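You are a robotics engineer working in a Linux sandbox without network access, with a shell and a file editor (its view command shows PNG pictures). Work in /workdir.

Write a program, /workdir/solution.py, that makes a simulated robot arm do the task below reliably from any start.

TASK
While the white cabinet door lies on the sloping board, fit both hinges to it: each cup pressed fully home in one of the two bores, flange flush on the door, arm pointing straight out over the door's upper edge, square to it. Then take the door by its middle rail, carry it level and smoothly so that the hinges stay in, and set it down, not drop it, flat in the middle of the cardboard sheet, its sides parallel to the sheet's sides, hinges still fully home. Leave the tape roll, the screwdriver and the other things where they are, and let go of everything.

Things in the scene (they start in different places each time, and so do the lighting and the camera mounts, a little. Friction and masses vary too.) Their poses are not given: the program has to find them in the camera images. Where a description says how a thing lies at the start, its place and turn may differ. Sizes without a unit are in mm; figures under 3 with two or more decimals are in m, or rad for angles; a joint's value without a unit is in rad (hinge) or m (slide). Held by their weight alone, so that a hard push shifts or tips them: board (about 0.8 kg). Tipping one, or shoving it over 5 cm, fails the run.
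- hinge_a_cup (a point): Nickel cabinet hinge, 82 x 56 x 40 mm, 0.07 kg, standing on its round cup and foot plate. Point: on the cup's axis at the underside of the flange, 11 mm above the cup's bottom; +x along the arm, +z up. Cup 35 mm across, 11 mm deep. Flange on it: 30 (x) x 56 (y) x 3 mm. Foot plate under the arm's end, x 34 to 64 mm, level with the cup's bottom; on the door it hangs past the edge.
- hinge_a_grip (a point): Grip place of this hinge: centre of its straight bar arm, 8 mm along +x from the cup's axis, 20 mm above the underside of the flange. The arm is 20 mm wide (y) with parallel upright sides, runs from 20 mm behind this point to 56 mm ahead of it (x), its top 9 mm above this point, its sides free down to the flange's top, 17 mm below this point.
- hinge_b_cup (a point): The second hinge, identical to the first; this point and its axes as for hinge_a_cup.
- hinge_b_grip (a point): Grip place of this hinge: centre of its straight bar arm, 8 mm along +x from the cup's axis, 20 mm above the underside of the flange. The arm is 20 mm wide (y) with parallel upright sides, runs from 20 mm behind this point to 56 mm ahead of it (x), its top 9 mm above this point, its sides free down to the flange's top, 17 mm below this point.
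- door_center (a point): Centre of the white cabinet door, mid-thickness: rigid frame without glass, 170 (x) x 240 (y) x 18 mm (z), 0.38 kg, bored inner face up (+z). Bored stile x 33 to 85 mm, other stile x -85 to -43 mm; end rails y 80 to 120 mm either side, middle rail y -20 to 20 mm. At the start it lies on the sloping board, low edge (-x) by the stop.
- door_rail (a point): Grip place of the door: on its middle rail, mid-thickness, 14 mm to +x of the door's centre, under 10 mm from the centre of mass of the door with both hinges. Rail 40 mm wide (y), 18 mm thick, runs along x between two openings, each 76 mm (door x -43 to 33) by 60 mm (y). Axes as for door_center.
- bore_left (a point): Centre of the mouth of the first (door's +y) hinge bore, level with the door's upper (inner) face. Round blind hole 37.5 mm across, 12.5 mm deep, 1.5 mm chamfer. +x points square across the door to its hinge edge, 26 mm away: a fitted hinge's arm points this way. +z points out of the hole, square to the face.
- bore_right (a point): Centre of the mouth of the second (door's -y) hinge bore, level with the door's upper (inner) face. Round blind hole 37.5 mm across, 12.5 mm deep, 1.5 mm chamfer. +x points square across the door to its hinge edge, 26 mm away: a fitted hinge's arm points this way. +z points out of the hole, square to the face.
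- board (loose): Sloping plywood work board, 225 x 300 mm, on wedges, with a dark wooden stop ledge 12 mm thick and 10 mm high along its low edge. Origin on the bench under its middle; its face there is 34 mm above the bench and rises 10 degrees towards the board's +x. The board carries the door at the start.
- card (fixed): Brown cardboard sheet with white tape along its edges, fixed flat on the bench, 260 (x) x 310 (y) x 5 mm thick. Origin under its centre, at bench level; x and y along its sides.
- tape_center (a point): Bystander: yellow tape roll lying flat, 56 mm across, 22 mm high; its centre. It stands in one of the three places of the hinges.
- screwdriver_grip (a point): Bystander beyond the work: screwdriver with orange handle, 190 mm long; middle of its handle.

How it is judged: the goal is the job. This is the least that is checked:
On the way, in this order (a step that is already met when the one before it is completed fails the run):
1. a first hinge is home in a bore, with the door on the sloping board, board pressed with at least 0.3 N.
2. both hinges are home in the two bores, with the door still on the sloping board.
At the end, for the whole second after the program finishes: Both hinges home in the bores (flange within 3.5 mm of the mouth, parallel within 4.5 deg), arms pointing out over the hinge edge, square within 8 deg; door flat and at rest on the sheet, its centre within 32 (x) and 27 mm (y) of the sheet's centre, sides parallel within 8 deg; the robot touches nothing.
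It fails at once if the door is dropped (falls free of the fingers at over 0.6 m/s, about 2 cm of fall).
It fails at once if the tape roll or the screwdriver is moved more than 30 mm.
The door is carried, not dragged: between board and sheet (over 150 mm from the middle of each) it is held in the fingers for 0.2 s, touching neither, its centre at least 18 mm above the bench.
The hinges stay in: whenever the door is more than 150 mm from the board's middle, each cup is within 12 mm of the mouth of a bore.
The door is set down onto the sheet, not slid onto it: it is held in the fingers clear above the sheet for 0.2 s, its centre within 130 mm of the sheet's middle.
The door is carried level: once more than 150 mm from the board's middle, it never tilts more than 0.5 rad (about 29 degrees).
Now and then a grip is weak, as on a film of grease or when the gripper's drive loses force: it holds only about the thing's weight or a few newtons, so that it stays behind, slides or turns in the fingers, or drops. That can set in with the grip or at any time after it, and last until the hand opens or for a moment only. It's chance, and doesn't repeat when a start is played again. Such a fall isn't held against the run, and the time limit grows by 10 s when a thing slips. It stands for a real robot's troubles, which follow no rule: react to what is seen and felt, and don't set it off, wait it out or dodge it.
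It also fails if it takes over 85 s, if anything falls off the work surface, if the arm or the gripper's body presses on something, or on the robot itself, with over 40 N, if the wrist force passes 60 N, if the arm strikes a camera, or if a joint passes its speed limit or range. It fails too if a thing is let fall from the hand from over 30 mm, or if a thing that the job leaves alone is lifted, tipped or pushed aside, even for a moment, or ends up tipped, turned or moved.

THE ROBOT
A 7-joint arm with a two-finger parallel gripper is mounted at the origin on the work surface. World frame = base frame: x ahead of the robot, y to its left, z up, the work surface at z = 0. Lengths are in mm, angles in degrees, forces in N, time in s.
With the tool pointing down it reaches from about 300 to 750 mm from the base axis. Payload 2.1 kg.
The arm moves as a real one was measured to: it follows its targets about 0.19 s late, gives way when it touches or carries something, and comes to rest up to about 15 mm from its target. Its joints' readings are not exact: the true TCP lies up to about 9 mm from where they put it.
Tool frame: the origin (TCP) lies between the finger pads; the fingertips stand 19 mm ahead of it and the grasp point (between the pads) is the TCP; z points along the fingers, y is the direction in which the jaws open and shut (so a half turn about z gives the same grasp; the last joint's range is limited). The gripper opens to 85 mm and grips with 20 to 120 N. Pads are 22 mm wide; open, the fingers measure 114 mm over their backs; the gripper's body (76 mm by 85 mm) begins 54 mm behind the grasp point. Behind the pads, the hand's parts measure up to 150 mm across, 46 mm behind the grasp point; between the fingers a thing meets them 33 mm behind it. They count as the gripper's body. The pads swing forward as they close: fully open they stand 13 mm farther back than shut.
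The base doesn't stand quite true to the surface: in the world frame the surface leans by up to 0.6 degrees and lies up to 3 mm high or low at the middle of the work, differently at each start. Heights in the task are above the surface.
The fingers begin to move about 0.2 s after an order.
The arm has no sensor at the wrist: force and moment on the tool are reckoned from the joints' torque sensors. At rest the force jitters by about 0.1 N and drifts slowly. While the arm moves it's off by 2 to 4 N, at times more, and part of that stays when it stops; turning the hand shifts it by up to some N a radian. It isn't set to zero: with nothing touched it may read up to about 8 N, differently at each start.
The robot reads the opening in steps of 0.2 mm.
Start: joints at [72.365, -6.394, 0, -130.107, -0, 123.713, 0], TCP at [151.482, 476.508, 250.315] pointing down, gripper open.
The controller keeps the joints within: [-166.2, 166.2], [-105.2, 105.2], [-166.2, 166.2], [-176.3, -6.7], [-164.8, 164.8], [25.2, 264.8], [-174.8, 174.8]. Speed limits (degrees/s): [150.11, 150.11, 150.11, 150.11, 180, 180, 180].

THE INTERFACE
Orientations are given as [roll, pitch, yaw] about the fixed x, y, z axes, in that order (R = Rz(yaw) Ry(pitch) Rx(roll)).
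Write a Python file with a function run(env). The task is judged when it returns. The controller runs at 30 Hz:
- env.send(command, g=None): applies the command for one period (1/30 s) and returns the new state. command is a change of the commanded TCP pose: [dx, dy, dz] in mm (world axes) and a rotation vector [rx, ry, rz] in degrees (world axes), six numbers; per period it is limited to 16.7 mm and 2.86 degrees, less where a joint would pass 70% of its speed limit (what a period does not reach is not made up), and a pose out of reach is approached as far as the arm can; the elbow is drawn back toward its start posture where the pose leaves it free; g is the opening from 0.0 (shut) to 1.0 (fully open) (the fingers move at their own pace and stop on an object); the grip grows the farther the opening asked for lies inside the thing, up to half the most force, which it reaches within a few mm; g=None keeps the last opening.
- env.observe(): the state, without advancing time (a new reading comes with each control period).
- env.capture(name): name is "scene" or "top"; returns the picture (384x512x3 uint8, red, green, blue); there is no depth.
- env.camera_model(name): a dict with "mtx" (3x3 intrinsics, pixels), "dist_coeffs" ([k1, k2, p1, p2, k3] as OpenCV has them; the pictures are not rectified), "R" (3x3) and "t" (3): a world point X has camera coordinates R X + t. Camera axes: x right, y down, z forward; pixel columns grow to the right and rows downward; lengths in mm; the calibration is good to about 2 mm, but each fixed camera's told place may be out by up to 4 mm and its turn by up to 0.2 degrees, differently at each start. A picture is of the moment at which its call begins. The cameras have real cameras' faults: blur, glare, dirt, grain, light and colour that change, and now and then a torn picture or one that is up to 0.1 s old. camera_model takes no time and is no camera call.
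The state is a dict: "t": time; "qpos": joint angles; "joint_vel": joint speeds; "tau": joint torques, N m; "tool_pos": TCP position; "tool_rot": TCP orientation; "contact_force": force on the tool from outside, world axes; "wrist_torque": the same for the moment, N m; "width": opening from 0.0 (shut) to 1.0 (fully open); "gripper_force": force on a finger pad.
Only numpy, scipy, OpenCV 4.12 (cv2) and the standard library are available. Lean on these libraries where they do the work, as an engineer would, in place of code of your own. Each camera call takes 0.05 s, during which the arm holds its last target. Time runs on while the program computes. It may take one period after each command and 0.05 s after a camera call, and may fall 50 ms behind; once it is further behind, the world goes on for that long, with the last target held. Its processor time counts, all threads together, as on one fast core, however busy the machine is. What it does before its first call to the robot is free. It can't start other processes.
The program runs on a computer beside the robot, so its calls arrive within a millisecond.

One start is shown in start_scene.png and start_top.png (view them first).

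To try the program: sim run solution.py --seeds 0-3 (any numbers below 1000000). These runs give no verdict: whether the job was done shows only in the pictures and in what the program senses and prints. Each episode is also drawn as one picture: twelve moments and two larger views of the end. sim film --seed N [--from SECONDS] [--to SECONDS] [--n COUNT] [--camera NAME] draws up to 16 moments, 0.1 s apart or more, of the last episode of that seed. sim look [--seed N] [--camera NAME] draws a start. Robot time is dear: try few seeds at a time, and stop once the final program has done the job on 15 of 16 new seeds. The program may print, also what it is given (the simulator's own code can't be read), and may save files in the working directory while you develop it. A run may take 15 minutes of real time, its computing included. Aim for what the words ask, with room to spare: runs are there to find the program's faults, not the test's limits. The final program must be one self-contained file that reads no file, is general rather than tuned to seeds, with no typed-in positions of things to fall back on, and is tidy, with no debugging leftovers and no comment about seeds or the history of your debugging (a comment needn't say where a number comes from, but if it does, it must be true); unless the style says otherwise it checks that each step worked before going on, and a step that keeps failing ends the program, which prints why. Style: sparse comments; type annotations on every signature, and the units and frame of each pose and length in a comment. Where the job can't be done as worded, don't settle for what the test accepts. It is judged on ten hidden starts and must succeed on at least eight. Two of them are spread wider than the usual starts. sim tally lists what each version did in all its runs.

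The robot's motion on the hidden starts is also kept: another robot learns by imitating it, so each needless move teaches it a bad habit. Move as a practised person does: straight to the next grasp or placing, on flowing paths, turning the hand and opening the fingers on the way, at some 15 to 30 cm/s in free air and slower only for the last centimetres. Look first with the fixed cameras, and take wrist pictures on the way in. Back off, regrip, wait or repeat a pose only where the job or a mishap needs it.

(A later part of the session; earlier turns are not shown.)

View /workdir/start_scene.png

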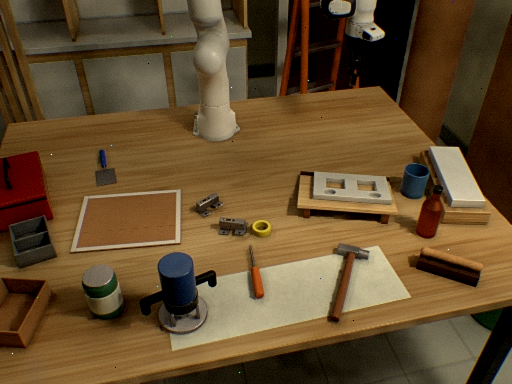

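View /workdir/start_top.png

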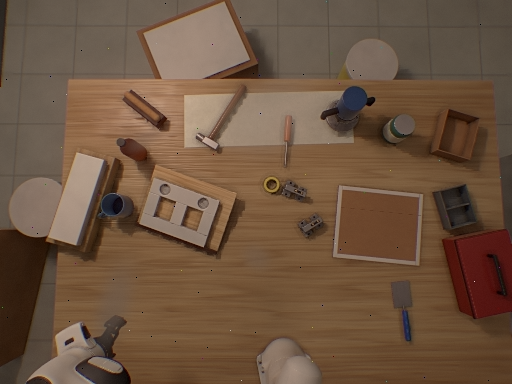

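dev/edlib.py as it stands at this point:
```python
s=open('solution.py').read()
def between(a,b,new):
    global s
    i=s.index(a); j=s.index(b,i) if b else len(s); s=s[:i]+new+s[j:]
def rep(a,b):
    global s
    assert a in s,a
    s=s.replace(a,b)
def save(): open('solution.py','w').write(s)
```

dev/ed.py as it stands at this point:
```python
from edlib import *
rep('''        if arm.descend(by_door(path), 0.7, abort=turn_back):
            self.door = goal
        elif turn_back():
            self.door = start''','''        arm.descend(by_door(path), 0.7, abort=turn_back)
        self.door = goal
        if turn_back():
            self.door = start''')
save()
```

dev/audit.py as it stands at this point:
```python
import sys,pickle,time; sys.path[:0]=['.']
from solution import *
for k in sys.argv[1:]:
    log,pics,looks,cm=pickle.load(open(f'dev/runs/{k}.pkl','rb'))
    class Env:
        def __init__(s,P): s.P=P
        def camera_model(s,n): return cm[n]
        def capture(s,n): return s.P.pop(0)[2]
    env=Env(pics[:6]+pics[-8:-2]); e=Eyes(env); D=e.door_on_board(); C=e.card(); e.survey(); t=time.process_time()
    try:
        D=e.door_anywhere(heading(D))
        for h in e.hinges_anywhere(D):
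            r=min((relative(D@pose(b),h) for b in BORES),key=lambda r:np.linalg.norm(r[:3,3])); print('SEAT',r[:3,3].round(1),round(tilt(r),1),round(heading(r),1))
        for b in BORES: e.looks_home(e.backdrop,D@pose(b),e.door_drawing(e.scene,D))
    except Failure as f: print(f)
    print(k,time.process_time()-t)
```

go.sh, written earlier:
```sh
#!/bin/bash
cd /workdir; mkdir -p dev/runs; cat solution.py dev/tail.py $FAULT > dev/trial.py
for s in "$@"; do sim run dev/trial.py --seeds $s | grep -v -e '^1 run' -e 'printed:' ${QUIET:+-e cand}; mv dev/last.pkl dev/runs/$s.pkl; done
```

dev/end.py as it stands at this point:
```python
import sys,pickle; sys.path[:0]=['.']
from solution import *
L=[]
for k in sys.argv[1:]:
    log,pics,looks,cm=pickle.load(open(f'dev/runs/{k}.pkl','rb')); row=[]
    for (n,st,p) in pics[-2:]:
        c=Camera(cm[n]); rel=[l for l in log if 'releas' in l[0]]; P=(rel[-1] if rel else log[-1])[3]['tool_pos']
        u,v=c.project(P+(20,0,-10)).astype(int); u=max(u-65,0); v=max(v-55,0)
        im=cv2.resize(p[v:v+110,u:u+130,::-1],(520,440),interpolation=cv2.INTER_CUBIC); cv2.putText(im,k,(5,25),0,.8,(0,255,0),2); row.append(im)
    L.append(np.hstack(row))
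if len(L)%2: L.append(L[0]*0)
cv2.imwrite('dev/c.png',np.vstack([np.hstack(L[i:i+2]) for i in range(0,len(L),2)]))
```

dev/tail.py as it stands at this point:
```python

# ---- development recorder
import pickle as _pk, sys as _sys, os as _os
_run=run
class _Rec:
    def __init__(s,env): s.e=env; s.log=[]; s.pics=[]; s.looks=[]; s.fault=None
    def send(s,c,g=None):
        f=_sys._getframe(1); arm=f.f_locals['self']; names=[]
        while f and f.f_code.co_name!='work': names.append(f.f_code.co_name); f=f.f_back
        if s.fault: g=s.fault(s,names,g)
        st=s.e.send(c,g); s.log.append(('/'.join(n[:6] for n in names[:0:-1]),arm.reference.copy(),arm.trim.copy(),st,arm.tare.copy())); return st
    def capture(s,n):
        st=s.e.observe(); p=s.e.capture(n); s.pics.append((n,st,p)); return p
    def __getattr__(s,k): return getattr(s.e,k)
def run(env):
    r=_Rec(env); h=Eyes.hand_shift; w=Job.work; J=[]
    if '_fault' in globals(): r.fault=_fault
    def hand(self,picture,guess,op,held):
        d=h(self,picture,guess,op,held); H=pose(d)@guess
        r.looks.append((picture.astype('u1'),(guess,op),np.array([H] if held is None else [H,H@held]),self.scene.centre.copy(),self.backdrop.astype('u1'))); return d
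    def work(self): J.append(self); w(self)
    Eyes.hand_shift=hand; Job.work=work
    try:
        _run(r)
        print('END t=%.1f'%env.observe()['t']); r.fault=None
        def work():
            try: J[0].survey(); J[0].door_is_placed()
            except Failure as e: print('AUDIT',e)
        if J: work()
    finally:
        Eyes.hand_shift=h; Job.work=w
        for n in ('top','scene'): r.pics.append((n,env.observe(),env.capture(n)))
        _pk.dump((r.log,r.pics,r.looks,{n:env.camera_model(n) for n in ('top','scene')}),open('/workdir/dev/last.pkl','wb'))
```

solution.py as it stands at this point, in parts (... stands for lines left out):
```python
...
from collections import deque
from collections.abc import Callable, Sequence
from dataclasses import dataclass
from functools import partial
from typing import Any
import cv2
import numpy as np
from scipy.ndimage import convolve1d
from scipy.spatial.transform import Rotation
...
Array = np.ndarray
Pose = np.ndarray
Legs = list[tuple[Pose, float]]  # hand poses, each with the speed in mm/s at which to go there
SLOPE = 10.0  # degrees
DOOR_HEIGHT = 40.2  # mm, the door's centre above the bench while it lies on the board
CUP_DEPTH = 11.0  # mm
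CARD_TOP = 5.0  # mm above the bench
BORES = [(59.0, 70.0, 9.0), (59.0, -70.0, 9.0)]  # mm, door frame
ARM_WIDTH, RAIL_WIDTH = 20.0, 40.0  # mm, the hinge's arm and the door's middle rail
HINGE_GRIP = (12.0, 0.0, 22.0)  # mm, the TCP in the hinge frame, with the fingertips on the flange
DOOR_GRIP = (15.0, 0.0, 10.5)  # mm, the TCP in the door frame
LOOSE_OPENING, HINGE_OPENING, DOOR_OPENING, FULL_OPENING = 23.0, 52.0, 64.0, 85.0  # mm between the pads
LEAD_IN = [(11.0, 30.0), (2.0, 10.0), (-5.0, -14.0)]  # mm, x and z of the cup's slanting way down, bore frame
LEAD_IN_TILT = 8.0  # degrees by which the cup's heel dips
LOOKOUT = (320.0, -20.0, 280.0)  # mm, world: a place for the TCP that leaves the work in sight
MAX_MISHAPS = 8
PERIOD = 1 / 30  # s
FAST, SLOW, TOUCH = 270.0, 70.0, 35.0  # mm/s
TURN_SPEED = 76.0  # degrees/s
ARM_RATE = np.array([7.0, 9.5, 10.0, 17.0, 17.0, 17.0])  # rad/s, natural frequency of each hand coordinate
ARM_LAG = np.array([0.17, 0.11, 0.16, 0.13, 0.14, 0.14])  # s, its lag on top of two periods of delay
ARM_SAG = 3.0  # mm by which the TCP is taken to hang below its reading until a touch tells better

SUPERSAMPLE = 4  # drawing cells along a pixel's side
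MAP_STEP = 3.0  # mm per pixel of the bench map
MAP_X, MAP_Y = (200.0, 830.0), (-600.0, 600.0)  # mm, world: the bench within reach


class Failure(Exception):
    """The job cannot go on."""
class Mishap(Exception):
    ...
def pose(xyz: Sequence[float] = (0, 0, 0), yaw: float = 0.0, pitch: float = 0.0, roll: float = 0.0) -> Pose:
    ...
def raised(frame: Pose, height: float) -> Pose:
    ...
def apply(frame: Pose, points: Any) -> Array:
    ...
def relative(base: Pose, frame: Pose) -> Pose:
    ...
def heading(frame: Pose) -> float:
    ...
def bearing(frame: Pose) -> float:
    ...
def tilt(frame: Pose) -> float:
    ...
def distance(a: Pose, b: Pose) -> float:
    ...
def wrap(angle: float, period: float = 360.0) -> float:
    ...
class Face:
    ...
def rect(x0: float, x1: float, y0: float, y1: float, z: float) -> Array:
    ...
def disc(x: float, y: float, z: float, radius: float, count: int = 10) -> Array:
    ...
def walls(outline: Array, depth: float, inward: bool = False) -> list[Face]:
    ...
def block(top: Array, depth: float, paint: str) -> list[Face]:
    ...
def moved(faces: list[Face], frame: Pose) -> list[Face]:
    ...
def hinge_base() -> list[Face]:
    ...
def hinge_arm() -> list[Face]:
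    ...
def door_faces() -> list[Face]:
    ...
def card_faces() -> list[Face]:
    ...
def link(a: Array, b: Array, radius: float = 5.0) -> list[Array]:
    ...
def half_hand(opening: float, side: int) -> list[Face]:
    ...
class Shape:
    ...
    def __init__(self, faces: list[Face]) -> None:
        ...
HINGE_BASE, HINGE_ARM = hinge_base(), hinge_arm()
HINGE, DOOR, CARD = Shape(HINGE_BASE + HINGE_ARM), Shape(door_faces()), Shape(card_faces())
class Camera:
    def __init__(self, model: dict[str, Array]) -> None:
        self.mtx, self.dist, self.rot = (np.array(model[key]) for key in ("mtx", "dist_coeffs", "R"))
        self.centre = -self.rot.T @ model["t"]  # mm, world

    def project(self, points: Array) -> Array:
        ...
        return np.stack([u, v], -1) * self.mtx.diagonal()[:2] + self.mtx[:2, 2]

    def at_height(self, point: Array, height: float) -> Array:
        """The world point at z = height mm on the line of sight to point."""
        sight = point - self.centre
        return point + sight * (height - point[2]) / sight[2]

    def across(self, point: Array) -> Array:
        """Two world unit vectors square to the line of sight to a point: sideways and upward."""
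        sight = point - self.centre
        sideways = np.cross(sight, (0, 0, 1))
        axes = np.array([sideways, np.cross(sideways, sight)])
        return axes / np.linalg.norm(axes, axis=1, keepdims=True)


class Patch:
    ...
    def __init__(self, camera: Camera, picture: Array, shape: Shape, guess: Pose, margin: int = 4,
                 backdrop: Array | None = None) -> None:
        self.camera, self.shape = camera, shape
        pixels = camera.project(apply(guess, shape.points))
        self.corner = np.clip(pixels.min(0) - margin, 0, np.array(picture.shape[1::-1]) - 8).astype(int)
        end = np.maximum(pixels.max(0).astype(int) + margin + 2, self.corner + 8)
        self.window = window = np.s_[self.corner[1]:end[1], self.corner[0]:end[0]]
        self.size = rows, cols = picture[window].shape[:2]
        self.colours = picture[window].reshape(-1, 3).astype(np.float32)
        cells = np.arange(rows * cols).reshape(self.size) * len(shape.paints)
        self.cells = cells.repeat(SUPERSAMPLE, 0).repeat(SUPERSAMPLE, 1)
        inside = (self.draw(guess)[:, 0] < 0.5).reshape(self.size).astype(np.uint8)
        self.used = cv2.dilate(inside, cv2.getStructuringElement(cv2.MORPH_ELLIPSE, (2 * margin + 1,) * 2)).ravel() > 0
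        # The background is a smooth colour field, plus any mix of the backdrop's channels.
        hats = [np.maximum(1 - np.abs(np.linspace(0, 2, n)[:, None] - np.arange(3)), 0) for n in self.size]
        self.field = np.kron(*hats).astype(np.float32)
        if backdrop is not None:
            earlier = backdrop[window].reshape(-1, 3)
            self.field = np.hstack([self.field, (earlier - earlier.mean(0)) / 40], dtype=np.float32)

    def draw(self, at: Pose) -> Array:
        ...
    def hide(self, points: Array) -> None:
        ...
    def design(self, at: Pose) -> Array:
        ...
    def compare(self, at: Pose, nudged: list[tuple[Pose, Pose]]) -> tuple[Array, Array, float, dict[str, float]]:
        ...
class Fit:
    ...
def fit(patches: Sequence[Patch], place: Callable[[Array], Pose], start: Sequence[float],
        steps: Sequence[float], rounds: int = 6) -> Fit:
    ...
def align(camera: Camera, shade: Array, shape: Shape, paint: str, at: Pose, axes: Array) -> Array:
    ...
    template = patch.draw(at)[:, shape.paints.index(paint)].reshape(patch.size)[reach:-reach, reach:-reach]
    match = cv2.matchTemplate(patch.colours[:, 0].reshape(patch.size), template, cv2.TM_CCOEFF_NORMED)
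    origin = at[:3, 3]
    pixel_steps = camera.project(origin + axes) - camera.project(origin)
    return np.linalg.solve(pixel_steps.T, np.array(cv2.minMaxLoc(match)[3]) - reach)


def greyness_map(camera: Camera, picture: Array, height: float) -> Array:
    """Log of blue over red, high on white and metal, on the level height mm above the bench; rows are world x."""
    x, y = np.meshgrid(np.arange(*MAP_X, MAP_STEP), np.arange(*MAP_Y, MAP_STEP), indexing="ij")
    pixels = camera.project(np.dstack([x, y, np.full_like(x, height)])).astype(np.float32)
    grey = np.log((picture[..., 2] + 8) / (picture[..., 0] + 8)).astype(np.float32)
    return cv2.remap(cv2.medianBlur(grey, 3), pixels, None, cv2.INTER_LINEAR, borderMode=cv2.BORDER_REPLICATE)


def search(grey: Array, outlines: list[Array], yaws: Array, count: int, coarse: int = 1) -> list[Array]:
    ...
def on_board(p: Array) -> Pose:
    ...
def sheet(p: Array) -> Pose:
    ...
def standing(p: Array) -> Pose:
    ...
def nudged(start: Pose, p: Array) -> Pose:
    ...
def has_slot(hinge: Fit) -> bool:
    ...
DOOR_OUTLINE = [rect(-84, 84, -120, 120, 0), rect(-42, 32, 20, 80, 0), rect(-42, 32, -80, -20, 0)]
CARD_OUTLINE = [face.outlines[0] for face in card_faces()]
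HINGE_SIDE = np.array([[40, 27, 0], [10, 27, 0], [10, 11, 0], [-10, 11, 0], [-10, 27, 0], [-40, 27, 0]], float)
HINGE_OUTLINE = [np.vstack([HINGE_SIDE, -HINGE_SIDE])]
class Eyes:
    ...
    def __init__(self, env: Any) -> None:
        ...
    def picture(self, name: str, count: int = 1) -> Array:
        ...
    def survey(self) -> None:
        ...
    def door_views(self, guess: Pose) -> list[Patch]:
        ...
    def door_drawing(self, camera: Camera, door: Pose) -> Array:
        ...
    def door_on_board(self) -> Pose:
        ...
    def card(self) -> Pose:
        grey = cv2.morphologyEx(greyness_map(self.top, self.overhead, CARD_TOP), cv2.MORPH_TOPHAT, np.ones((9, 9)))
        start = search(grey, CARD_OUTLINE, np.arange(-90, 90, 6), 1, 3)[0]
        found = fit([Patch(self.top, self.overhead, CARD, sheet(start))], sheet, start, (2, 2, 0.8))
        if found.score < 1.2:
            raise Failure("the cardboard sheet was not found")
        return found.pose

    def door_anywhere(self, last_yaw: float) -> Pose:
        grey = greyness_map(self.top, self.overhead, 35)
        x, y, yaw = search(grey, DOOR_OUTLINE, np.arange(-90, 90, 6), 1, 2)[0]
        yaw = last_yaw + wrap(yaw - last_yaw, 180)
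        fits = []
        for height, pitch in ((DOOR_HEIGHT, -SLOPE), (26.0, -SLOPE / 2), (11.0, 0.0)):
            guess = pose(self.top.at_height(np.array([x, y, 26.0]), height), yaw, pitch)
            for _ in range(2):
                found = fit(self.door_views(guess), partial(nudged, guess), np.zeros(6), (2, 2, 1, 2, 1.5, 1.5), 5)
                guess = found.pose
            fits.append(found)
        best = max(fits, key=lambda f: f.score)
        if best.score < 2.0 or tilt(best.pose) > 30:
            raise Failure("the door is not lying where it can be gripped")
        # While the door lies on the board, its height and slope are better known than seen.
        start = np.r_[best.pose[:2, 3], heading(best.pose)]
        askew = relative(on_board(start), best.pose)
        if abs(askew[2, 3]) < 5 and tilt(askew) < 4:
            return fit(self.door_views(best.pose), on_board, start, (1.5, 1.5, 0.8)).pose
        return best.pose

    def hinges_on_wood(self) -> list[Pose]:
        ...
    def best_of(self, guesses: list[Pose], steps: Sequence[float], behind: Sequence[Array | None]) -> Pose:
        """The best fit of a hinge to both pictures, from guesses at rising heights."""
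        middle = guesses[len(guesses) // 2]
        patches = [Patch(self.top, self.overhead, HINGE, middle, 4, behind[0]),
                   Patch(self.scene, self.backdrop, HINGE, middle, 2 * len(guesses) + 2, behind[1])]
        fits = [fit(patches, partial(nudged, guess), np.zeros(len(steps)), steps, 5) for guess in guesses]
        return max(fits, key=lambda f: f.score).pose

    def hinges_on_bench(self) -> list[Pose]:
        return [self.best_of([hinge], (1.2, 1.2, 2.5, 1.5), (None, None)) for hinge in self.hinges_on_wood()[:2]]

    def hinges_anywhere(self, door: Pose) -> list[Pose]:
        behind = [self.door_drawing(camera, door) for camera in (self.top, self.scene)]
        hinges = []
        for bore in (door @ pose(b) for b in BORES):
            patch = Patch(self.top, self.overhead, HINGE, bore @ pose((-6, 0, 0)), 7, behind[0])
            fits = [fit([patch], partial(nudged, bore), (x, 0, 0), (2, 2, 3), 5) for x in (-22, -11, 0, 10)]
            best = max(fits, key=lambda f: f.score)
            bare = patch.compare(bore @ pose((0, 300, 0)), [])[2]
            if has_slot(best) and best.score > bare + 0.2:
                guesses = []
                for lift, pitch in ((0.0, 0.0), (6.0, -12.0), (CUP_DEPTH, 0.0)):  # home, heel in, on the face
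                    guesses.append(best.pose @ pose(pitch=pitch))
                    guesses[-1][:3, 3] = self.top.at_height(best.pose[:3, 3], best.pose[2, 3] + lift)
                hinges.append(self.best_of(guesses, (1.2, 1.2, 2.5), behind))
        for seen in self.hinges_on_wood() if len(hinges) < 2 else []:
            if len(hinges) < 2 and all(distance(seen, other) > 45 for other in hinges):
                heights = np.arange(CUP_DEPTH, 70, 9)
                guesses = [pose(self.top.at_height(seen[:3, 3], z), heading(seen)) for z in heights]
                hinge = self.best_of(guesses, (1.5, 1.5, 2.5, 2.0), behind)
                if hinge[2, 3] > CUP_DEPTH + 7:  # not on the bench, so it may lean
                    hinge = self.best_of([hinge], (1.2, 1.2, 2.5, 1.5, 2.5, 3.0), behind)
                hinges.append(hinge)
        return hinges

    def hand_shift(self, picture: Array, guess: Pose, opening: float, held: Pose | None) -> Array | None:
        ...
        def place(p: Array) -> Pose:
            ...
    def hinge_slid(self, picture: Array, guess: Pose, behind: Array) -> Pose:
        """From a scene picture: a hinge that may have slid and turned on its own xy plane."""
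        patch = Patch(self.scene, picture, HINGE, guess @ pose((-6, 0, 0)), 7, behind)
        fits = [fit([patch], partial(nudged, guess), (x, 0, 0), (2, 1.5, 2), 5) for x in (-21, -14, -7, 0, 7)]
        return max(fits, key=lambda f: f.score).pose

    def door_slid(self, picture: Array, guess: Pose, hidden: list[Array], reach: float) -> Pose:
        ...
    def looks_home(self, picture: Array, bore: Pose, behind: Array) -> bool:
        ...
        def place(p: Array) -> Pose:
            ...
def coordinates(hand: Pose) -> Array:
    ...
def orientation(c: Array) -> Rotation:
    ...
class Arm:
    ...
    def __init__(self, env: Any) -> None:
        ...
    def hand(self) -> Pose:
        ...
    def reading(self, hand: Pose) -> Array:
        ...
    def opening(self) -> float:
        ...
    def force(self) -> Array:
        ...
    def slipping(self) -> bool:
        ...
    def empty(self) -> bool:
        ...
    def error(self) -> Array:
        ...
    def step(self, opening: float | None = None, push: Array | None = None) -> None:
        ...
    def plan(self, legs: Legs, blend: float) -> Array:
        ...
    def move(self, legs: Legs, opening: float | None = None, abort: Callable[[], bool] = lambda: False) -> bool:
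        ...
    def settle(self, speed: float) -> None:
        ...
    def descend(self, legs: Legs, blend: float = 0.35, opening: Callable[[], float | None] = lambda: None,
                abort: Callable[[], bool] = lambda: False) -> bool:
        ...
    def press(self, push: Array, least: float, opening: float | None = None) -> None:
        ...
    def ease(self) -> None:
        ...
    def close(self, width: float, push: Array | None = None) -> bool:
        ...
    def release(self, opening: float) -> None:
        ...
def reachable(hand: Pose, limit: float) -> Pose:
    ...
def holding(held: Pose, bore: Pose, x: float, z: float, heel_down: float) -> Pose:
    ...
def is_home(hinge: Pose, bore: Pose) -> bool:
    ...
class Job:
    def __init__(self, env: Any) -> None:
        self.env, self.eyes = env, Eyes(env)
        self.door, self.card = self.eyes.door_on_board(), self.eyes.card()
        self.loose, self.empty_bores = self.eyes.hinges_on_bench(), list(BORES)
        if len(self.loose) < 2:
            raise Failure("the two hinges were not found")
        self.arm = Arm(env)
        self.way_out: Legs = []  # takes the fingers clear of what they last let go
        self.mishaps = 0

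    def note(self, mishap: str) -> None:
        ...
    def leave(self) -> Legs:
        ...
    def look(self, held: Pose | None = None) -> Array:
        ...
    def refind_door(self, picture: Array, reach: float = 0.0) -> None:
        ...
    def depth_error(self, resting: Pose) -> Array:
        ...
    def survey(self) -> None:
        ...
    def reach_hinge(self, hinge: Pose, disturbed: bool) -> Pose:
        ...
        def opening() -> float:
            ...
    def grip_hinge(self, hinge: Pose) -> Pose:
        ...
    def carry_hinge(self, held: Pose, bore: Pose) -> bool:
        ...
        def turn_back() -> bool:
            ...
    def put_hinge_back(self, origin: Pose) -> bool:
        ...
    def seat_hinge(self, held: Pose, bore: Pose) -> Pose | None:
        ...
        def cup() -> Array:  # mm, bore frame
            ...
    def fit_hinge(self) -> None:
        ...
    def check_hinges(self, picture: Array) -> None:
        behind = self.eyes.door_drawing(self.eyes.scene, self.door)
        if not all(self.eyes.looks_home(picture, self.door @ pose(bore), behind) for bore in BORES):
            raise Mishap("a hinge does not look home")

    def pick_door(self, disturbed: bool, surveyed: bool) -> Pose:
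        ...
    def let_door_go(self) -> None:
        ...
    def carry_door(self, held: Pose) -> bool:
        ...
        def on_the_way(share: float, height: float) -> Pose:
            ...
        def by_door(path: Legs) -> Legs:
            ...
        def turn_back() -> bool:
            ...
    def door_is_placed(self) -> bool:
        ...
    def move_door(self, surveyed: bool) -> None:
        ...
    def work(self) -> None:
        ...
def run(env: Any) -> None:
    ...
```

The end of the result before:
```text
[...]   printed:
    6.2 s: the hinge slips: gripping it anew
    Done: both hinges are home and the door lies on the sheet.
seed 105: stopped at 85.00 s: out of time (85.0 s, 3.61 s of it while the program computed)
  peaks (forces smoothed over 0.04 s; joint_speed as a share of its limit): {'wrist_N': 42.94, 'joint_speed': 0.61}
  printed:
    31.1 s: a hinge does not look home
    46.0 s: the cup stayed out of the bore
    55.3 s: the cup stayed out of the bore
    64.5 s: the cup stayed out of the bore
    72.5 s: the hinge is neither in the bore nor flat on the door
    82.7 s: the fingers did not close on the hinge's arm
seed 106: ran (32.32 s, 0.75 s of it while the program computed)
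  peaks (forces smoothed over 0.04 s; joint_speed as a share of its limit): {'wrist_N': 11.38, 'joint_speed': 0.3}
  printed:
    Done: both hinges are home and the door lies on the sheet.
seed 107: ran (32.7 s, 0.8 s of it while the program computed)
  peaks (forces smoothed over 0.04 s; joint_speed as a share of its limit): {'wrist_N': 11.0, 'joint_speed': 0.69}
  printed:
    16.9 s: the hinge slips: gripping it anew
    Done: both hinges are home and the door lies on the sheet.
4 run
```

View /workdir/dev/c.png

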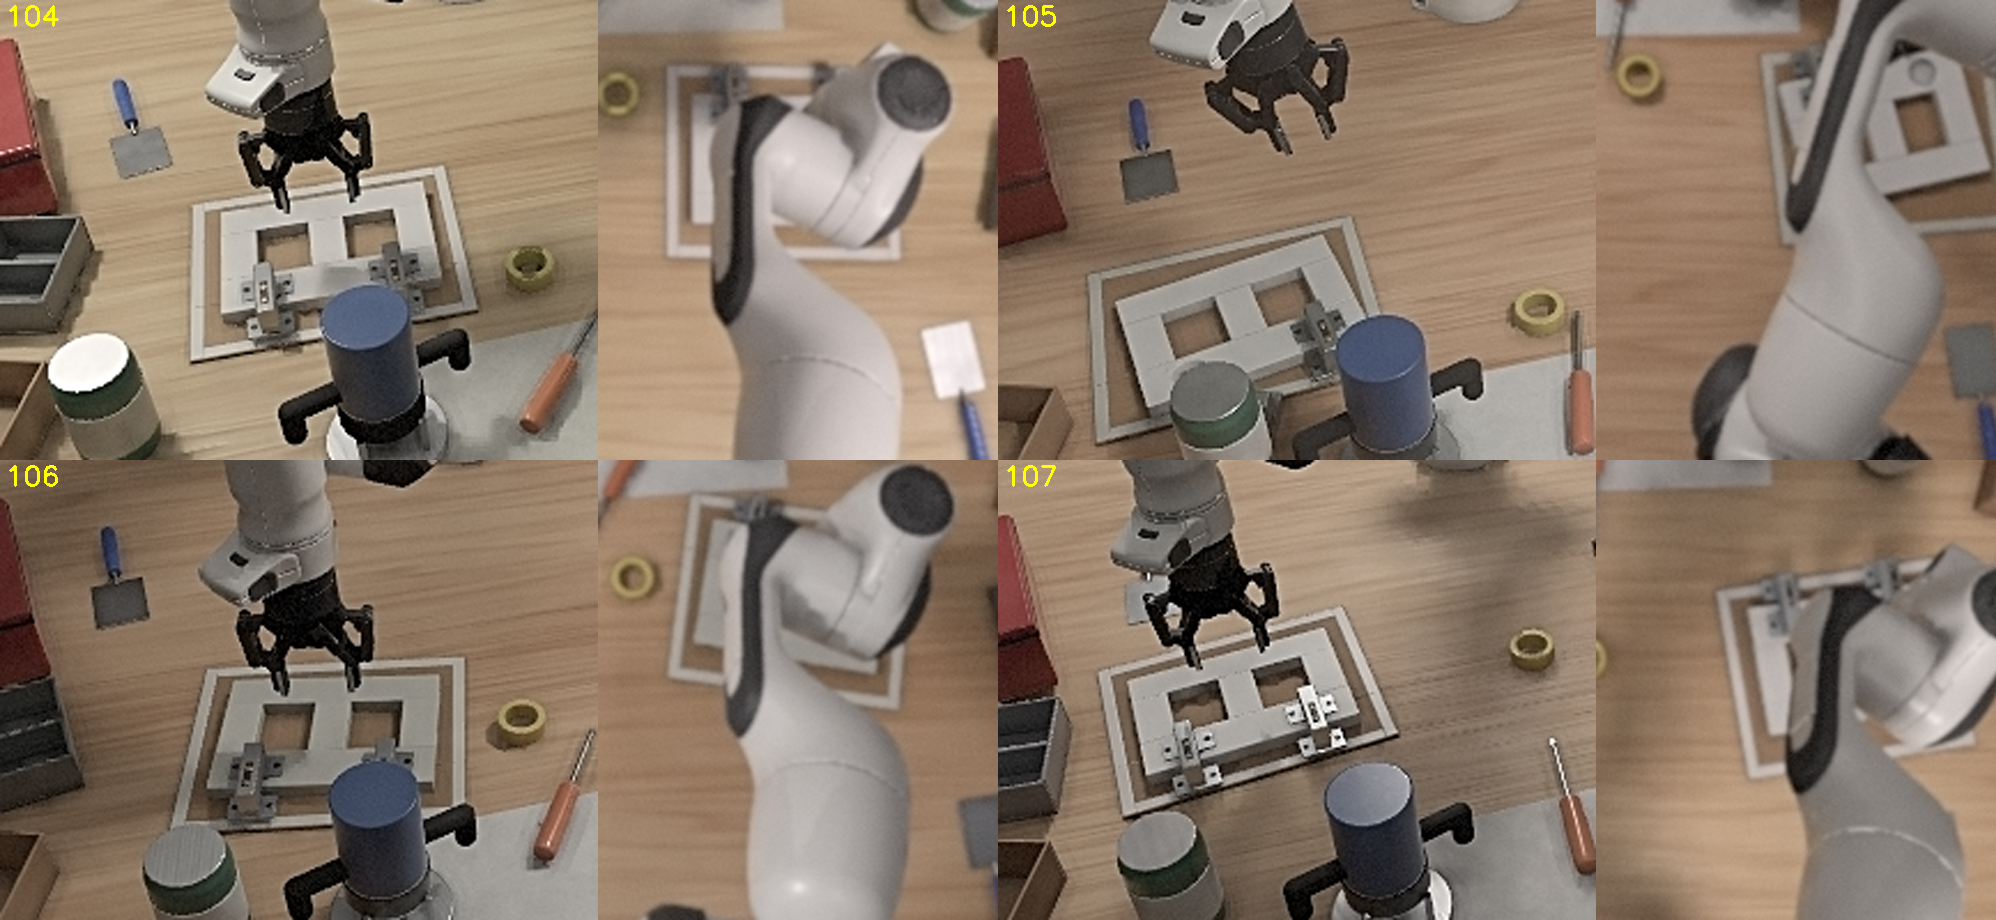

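```bash
cd /workdir && sim film --seed 105 --from 28 --to 50 --n 12 --camera top; sim tally | tail -2
```

```text
picture: /workdir/pics/part_2_105.png
version 20, dev/trial.py: 1 runs, on seeds 27; peak wrist force 11 N, highest fall 0 mm, largest shift of a thing to be left alone 0 mm
version 21, solution.py as it stands: 8 runs, on seeds 100-107; peak wrist force 43 N, highest fall 3 mm, largest shift of a thing to be left alone 3 mm
```

View /workdir/pics/part_2_105.png

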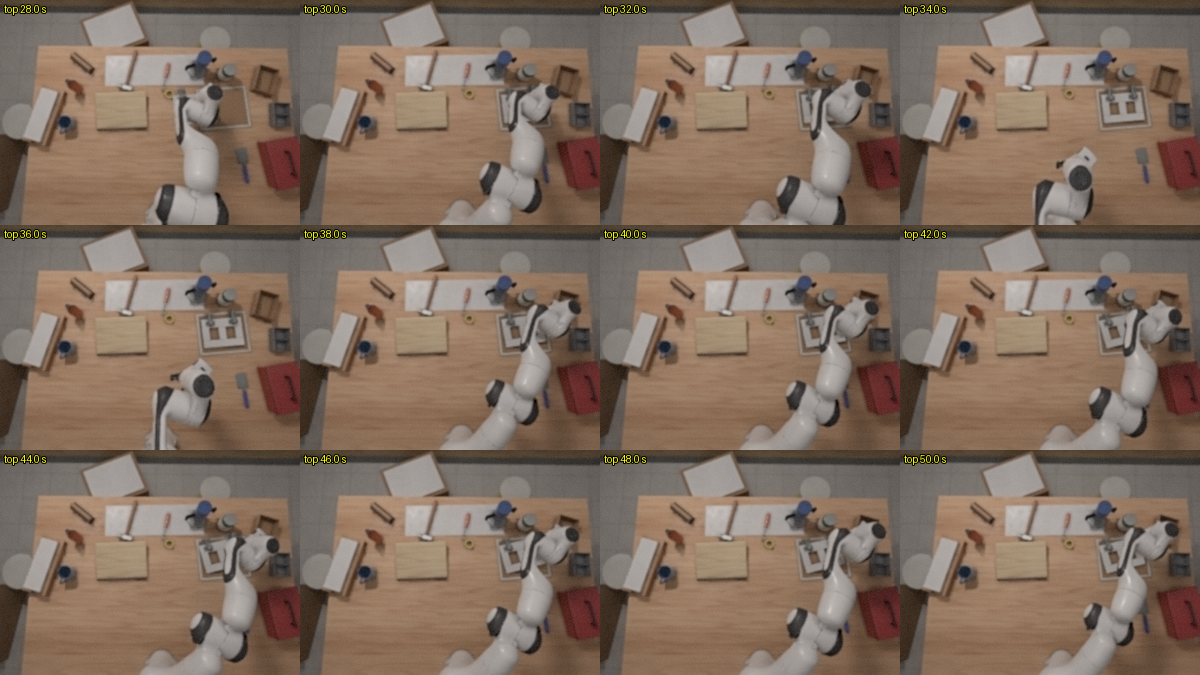

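```bash
cd /workdir && cat > dev/ed.py <<'EOF'
from edlib import *
rep('''        self.centre = -self.rot.T @ model["t"]  # mm, world
''','''        self.centre = -self.rot.T @ model["t"]  # mm, world
        self.blocked = np.zeros(PICTURE_SIZE, bool)  # pixels in which something stands before the work
''')
rep("SUPERSAMPLE = 4","PICTURE_SIZE = (384, 512)  # rows, columns\nSUPERSAMPLE = 4")
rep('''    def across(self''','''    def sees(self, shape: Shape, at: Pose) -> bool:
        """Whether at least three quarters of the shape's corners are in clear view."""
        cols, rows = np.clip(self.project(apply(at, shape.points)), 0, np.array(PICTURE_SIZE[::-1]) - 1).astype(int).T
        return self.blocked[rows, cols].mean() < 0.25

    def across(self''')
rep('''(2 * margin + 1,) * 2)).ravel() > 0
''','''(2 * margin + 1,) * 2)).ravel() > 0
        self.used &= ~camera.blocked[window].ravel()
''')
rep('''def greyness_map(camera: Camera, picture: Array, height: float) -> Array:
    """Log of blue over red, high on white and metal, on the level height mm above the bench; rows are world x."""
''','''def greyness(picture: Array) -> Array:
    """Log of blue over red: high on white and metal, low on wood and cardboard."""
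    return cv2.medianBlur(np.log((picture[..., 2] + 8) / (picture[..., 0] + 8)).astype(np.float32), 3)


def greyness_map(camera: Camera, picture: Array, height: float) -> Array:
    """The greyness on the level height mm above the bench; rows are world x."""
''')
rep('''    grey = np.log((picture[..., 2] + 8) / (picture[..., 0] + 8)).astype(np.float32)
    return cv2.remap(cv2.medianBlur(grey, 3), pixels''','''    return cv2.remap(greyness(picture), pixels''')
rep('''    def door_anywhere(''','''    def find_blockers(self, card: Pose) -> None:
        """Mark the tall things that hide part of the bare sheet from the scene camera."""
        corners = np.rint(self.scene.project(apply(card, rect(-102, 102, -128, 128, 0)))).astype(np.int32)
        brown, grey = cv2.fillConvexPoly(np.zeros(PICTURE_SIZE, np.uint8), corners, 1), greyness(self.backdrop)
        tops = cv2.morphologyEx(brown * (grey > np.median(grey[brown > 0]) + 0.35), cv2.MORPH_OPEN, np.ones((3, 3)))
        self.scene.blocked = cv2.dilate(np.maximum.accumulate(tops), np.ones((5, 9))) > 0

    def door_anywhere(''')
save()
EOF
python dev/ed.py; head -c 900 dev/t1.py; cat > dev/blk.py <<'EOF'
import sys,pickle,glob; sys.path[:0]=['.']
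from solution import *
T=[]
for k in sys.argv[1:]:
    log,pics,looks,cm=pickle.load(open(f'dev/runs/{k}.pkl','rb'))
    class Env:
        def __init__(s,P): s.P=P
        def camera_model(s,n): return cm[n]
        def capture(s,n): return s.P.pop(0)[2]
    try: e=Eyes(Env(pics[:6])); D=e.door_on_board(); C=e.card(); e.find_blockers(C)
    except Exception as x: print(k,x); continue
    L=e.hinges_on_wood()[:2]; H=e.hinges_on_bench()
    print(k,[e.scene.sees(HINGE,C@pose((0,0,9))@pose(b)) for b in BORES],[(relative(a,b)[:3,3].round(1).tolist(),round(heading(relative(a,b)),1)) for a,b in zip(L,H)])
    p=e.backdrop.astype('u1')[...,::-1].copy(); cs,_=cv2.findContours(e.scene.blocked.astype('u1'),cv2.RETR_LIST,cv2.CHAIN_APPROX_NONE); cv2.drawContours(p,cs,-1,(255,0,255),1)
    p=cv2.resize(p[150:310,20:240],None,fx=1.25,fy=1.25); cv2.putText(p,k,(3,15),0,.5,(0,255,255)); T.append(p)
while len(T)%7: T.append(T[0]*0)
cv2.imwrite('dev/a.png',np.vstack([np.hstack(T[i:i+7]) for i in range(0,len(T),7)]))
EOF
python dev/blk.py $(ls dev/runs | sed 's/.pkl//' | sort -n)
```

View /workdir/dev/a.png

```text
import sys,pickle,time; sys.path.insert(0,'.')
from solution import *
class Env:
    def __init__(s,k): s.d=pickle.load(open(f'dev/cap{k}.pkl','rb')); s.i=0
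    def camera_model(s,n): return s.d[n][0]
    def capture(s,n): s.i+=1; return s.d[n][1][s.i%3]
for k in range(20):
    t=time.process_time(); e=Eyes(Env(k)); e.door_on_board(); e.card(); e.hinges_on_bench(); print('--',k,round(time.process_time()-t,2))
1 [np.True_, np.True_] [([0.4, 0.4, -0.5], -0.2), ([-0.3, -0.3, -0.5], 0.0)]
2 [np.True_, np.True_] [([0.4, 0.2, -1.8], 0.1), ([0.1, -0.5, -2.1], 0.1)]
3 [np.True_, np.False_] [([-0.3, 0.2, -0.3], -0.3), ([-0.3, -0.0, -1.2], -0.1)]
4 [np.True_, np.True_] [([-0.5, 0.7, -1.3], -0.2), ([0.3, -0.1, -1.9], 0.5)]
5 [np.True_, np.True_] [([0.3, -0.4, -3.2], 0.6), ([-1.4, 0.8, -5.2], 0.6)]
6 [np.True_, np.False_] [([0.2, -0.3, -0.1], 0.5), ([0.1, 0.1, -0.3], -0.3)]
7 [np.True_, np.True_] [([0.1, 0.3, -2.4], 0.5), ([-0.7, 0.6, -3.3], 0.1)]
8 [np.True_, np.True_] [([-0.4, 0.1, 1.6], -0.5), ([0.7, -1.0, 0.7], 0.6)]
9 [np.False_, np.False_] [([-0.2, -0.1, -0.5], 0.1), ([-0.0, 0.3, -1.1], -0.3)]
10 [np.True_, np.True_] [([-0.1, -0.2, -1.4], 0.7), ([0.1, 0.1, -1.6], -0.0)]
11 [np.True_, np.True_] [([0.1, 0.5, 2.2], -0.2), ([0.1, -0.1, 0.8], 0.0)]
12 [np.True_, np.True_] [([0.6, -0.3, 2.8], 0.1), ([-0.5, 0.2, 3.0], -0.2)]
13 [np.False_, np.True_] [([0.2, -0.3, -0.3], 0.2), ([-0.3, -0.2, -1.0], -0.5)]
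14 [np.True_, np.True_] [([-0.1, -0.1, 0.2], -0.3), ([0.1, -0.0, 1.2], 0.1)]
15 [np.True_, np.False_] [([-0.3, 0.3, -3.3], -0.1), ([0.6, -0.2, -3.0], -0.2)]
16 [np.False_, np.True_] [([0.6, -0.0, 1.3], -0.4), ([0.2, 0.3, 0.7], 0.2)]
17 [np.True_, np.True_] [([-0.5, -0.5, -3.5], 0.9), ([-0.0, -0.2, -2.5], -0.0)]
18 [np.True_, np.True_] [([0.4, 0.4, 0.2], -0.8), ([0.2, 0.0, 0.1], -0.2)]
19 [np.True_, np.True_] [([0.0, -0.6, -2.1], 0.1), ([-0.4, -0.8, -2.8], -0.3)]
20 [np.True_, np.True_] [([0.3, 0.0, 2.1], 0.2), ([1.0, 0.5, 4.6], 0.0)]
21 [np.True_, np.True_] [([0.1, -0.3, -1.0], 0.0), ([0.3, 0.7, -0.9], -0.6)]
22 [np.True_, np.True_] [([0.2, -0.1, 0.1], 0.5), ([-0.2, -0.2, -0.9], 0.0)]
23 [np.True_, np.True_] [([-0.4, 0.0, 0.7], 0.2), ([0.1, -0.5, 0.9], -0.2)]
24 [np.True_, np.True_] [([-0.3, -0.4, 0.2], 0.9), ([0.0, -0.5, -1.1], 1.0)]
25 [np.False_, np.True_] [([-0.3, -0.1, 1.2], 0.1), ([0.3, 0.0, -2.0], -0.7)]
26 [np.False_, np.False_] [([0.0, -0.4, 0.3], 0.2), ([0.1, -0.2, 0.3], 0.4)]
27 [np.True_, np.True_] [([-1.1, -0.4, -0.3], 0.8), ([-0.5, 0.1, -1.6], 1.3)]
```

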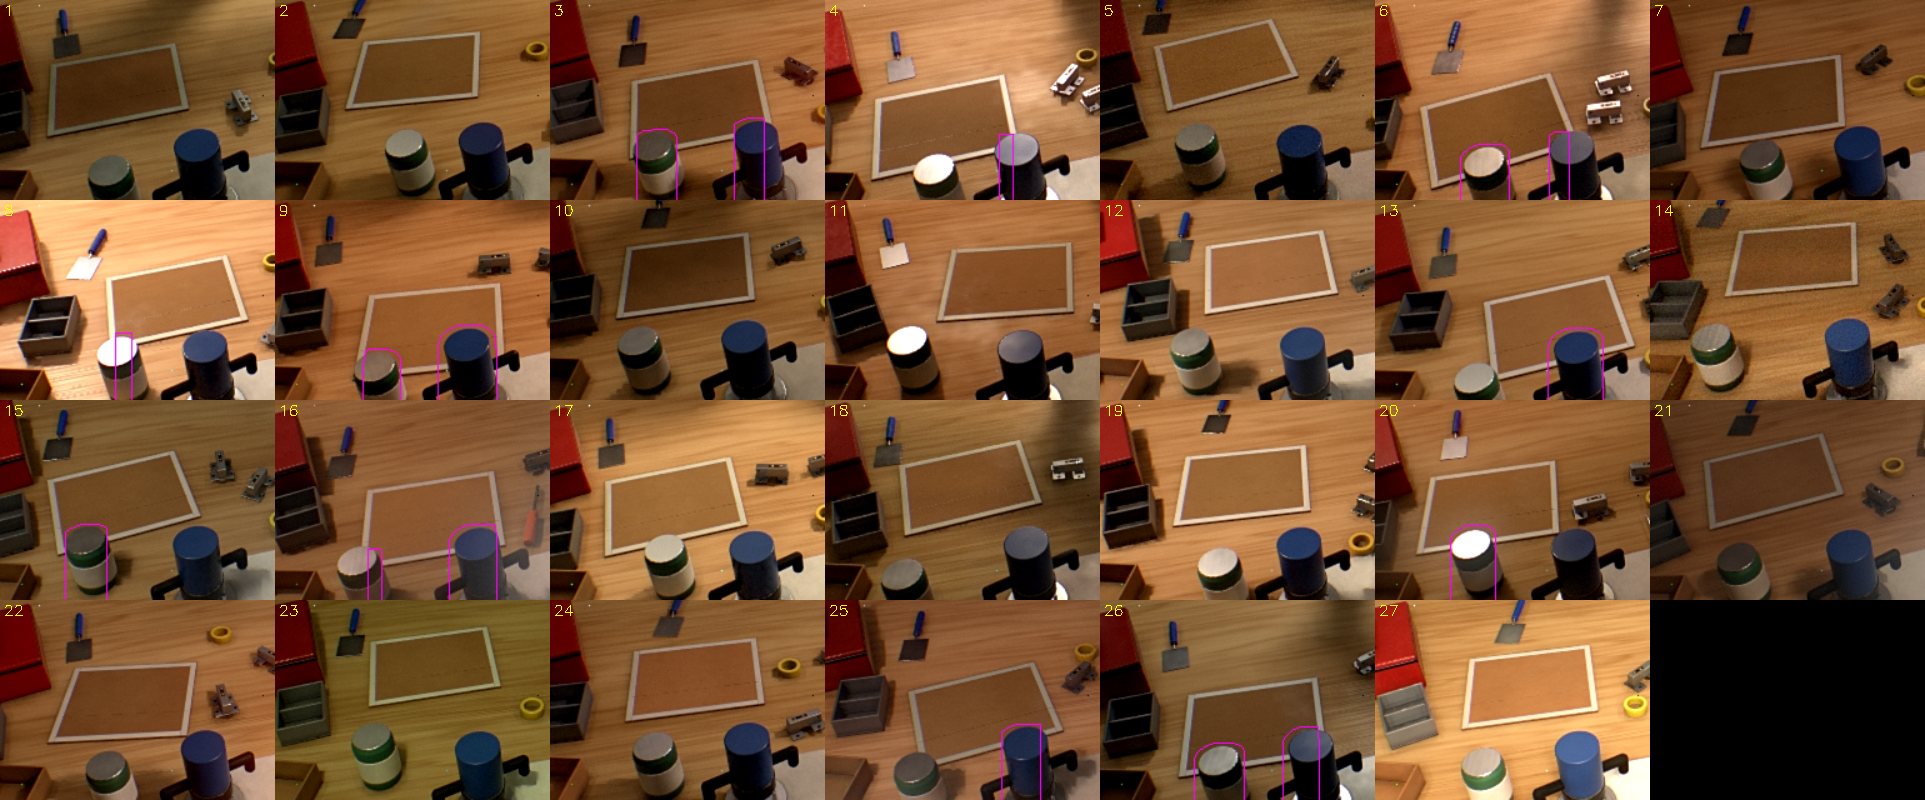

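```bash
cd /workdir && cat > dev/ed.py <<'EOF'
from edlib import *
rep("return self.blocked[rows, cols].mean() < 0.25","return bool(self.blocked[rows, cols].mean() < 0.25)")
rep('''        """The best fit of a hinge to both pictures, from guesses at rising heights."""
        middle = guesses[len(guesses) // 2]
''','''        """The best fit of a hinge to both pictures, from the top camera's guesses at rising heights."""
        if not self.scene.sees(HINGE, guesses[0]):
            return guesses[0]
        middle = guesses[len(guesses) // 2]
''')
rep('''        return [self.best_of([hinge], (1.2, 1.2, 2.5, 1.5), (None, None)) for hinge in self.hinges_on_wood()[:2]]
''','''        hinges = []
        for seen in self.hinges_on_wood()[:2]:
            refined = self.best_of([seen], (1.2, 1.2, 2.5, 1.5), (None, None))
            change = relative(seen, refined)
            hinges.append(refined if np.all(np.abs([*change[:3, 3], heading(change)]) < (4, 4, 8, 4)) else seen)
        return hinges
''')
rep('''own xy plane."""
        patch = Patch(self.scene, picture, HINGE''','''own xy plane."""
        if not self.scene.sees(HINGE, guess):
            return guess
        patch = Patch(self.scene, picture, HINGE''')
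rep('''        if not all(self.eyes.looks_home(picture, self.door @ pose(bore), behind) for bore in BORES):
''','''        in_view = [bore for bore in (self.door @ pose(b) for b in BORES) if self.eyes.scene.sees(HINGE, bore)]
        if not all(self.eyes.looks_home(picture, bore, behind) for bore in in_view):
''')
rep('''        self.loose, self.empty_bores = self.eyes''','''        self.eyes.find_blockers(self.card)
        self.loose, self.empty_bores = self.eyes''')
save()
EOF
python dev/ed.py
python - <<'EOF'
s=open('/workdir/dev/tail.py').read()
s=s.replace("d=h(self,picture,guess,op,held); H=","d=h(self,picture,guess,op,held)\n        if d is None: return d\n        H=")
s=s.replace("try: J[0].survey(); J[0].door_is_placed()","""try:
                j=J[0]; ha=Eyes.hinges_anywhere; out=[]
                j.eyes.hinges_anywhere=lambda d:(out.extend(ha(j.eyes,d)),out)[1]
                j.survey(); o=relative(j.card,j.door); print('PLACED',o[:3,3].round(1),round(heading(o),1),round(tilt(o),1),j.door_is_placed(),'loose',len(j.loose))
                for x in out:
                    q=min((relative(j.door@pose(b),x) for b in BORES),key=lambda q:np.linalg.norm(q[:3,3])); print('SEAT',q[:3,3].round(1),round(tilt(q),1),round(heading(q),1),j.eyes.scene.sees(HINGE,x))""")
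open('/workdir/dev/tail.py','w').write(s)
EOF
cat > dev/audit.py <<'EOF'
import sys,pickle,time; sys.path[:0]=['.']
from solution import *
np.set_printoptions(suppress=True)
for k in sys.argv[1:]:
    log,pics,looks,cm=pickle.load(open(f'dev/runs/{k}.pkl','rb'))
    class Env:
        def __init__(s,P): s.P=P
        def camera_model(s,n): return cm[n]
        def capture(s,n): return s.P.pop(0)[2]
    env=Env(pics[:6]+pics[-8:-2]); e=Eyes(env); D=e.door_on_board(); C=e.card(); e.find_blockers(C); e.survey()
    try:
        D=e.door_anywhere(heading(D)); o=relative(C,D); S=[]
        for h in e.hinges_anywhere(D):
            b=min((D@pose(b) for b in BORES),key=lambda b:distance(b,h)); r=relative(b,h); S.append((r[:3,3].round(1).tolist(),round(heading(r),1),bool(is_home(h,b))))
        D2=e.door_slid(e.backdrop,C@pose((0,0,9)),[apply(D@pose(b),HINGE.points) for b in BORES],9.0)
        print(k,o[:3,3].round(1),round(heading(o),1),round(tilt(o),1),S,relative(C,D2)[:2,3].round(1),[e.looks_home(e.backdrop,D2@pose(b),e.door_drawing(e.scene,D2)) if e.scene.sees(HINGE,D2@pose(b)) else 'hid' for b in BORES])
    except Failure as f: print(k,f)
EOF
python dev/audit.py 8 $(seq 12 27); dev/go.sh 105
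```

```text
8 [ 2.1  0.2 11.4] -0.1 2.2 [([1.7, -0.1, 0.0], 1.3, True), ([-1.4, 0.7, 0.0], 2.0, True)] [-0.8  1.9] [True, True]
12 [-2.9  3.2 12.6] -0.0 1.2 [([1.1, -1.5, 0.0], 3.6, True), ([-2.0, -1.5, -0.0], 1.0, True)] [-7.   2.9] [True, True]
13 [2.8 4.4 8.3] -0.2 0.2 [([-0.3, -3.0, 0.0], 1.0, True), ([0.7, -2.6, 0.0], 2.9, True)] [3.9 5.2] ['hid', True]
14 [ 1.4 -2.2 11. ] 0.3 1.8 [([-1.2, -2.0, 0.0], 1.6, True), ([-2.7, -2.7, 0.0], 3.5, True)] [ 0.5 -2.5] [True, True]
15 [1.8 3.4 4.4] -0.8 0.9 [([-1.4, -2.2, 0.0], 0.3, True), ([-2.1, -2.4, 0.0], 0.9, True)] [7.7 4. ] [True, 'hid']
16 [ 3.6 -0.7 11.5] -0.3 1.0 [([-0.6, -3.8, -0.0], 0.9, True), ([-0.2, -2.2, -0.0], -0.1, True)] [ 1.5 -0.8] ['hid', True]
17 [-4.1  2.4  4.5] -0.4 1.8 [([1.3, -3.1, 0.0], 2.4, True), ([-0.7, -3.0, 0.0], 3.4, True)] [1.2 2.9] [True, True]
18 [3.  1.2 7.6] -0.1 2.5 [([1.1, -0.4, 0.0], 1.0, True), ([-1.1, -0.5, 0.0], 1.8, True)] [4.  2.6] [True, True]
19 [1.3 3.9 6.9] -0.9 1.6 [([-0.4, -2.3, 0.0], 2.2, True), ([-1.2, -2.2, 0.0], 2.3, True)] [3.9 2. ] [True, True]
20 [10.1  1.2 14. ] 0.0 1.0 [([-0.6, -0.6, 0.0], 0.6, True), ([-2.8, -1.0, 0.0], -3.7, True)] [4.2 0.3] [True, True]
21 [-0.2  2.9 11. ] 0.2 0.5 [([-1.4, -2.1, 0.0], 0.9, True), ([-1.4, -1.8, 0.0], 0.7, True)] [-2.8  2.6] [True, True]
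22 [2.4 1.  9.6] -0.2 0.9 [([-0.7, -3.2, 0.0], -0.3, True), ([-0.1, -4.5, -0.0], 5.2, True)] [2.1 0.4] [True, True]
23 [ 4.7  0.3 12.5] -0.0 0.7 [([0.9, -0.8, -0.0], -0.8, True), ([-1.9, -2.4, -0.0], -1.3, True)] [1.8 0.1] [True, True]
24 [-7.6  2.2  6.8] -0.8 1.8 [([0.5, -1.5, 0.0], 2.4, True), ([-1.0, -2.9, -0.0], 2.1, True)] [-5.   3.1] [True, True]
25 [ 5.3 -1.2 11.9] 0.2 0.8 [([-2.3, -2.2, 0.0], 1.3, True), ([-2.1, -2.1, -0.0], -0.9, True)] [ 1.6 -1.4] ['hid', True]
26 [-1.3 -0.5  7.6] -0.0 1.5 [([-0.6, -1.5, 0.0], -3.2, True), ([0.2, -3.4, 0.0], 1.5, True)] [-0.2 -0.1] ['hid', 'hid']
27 [8.1 3.3 7.4] -0.8 1.1 [([-0.5, -1.1, 0.0], 0.2, True), ([-1.5, -2.0, -0.0], 1.2, True)] [12.4  6. ] [True, True]
seed 105: ran (36.58 s, 2.08 s of it while the program computed)
  peaks (forces smoothed over 0.04 s; joint_speed as a share of its limit): {'wrist_N': 13.05, 'joint_speed': 0.57}
    Done: both hinges are home and the door lies on the sheet.
    END t=31.2
    PLACED [0.7 5.4 5.1] -0.0 1.3 True loose 0
    SEAT [-0.  -2.2  0. ] 0.0 0.8 True
    SEAT [ 0.4 -1.9  0. ] 0.0 1.2 False
seed 105 drawn, picture: /workdir/pics/film_62_105.png
```

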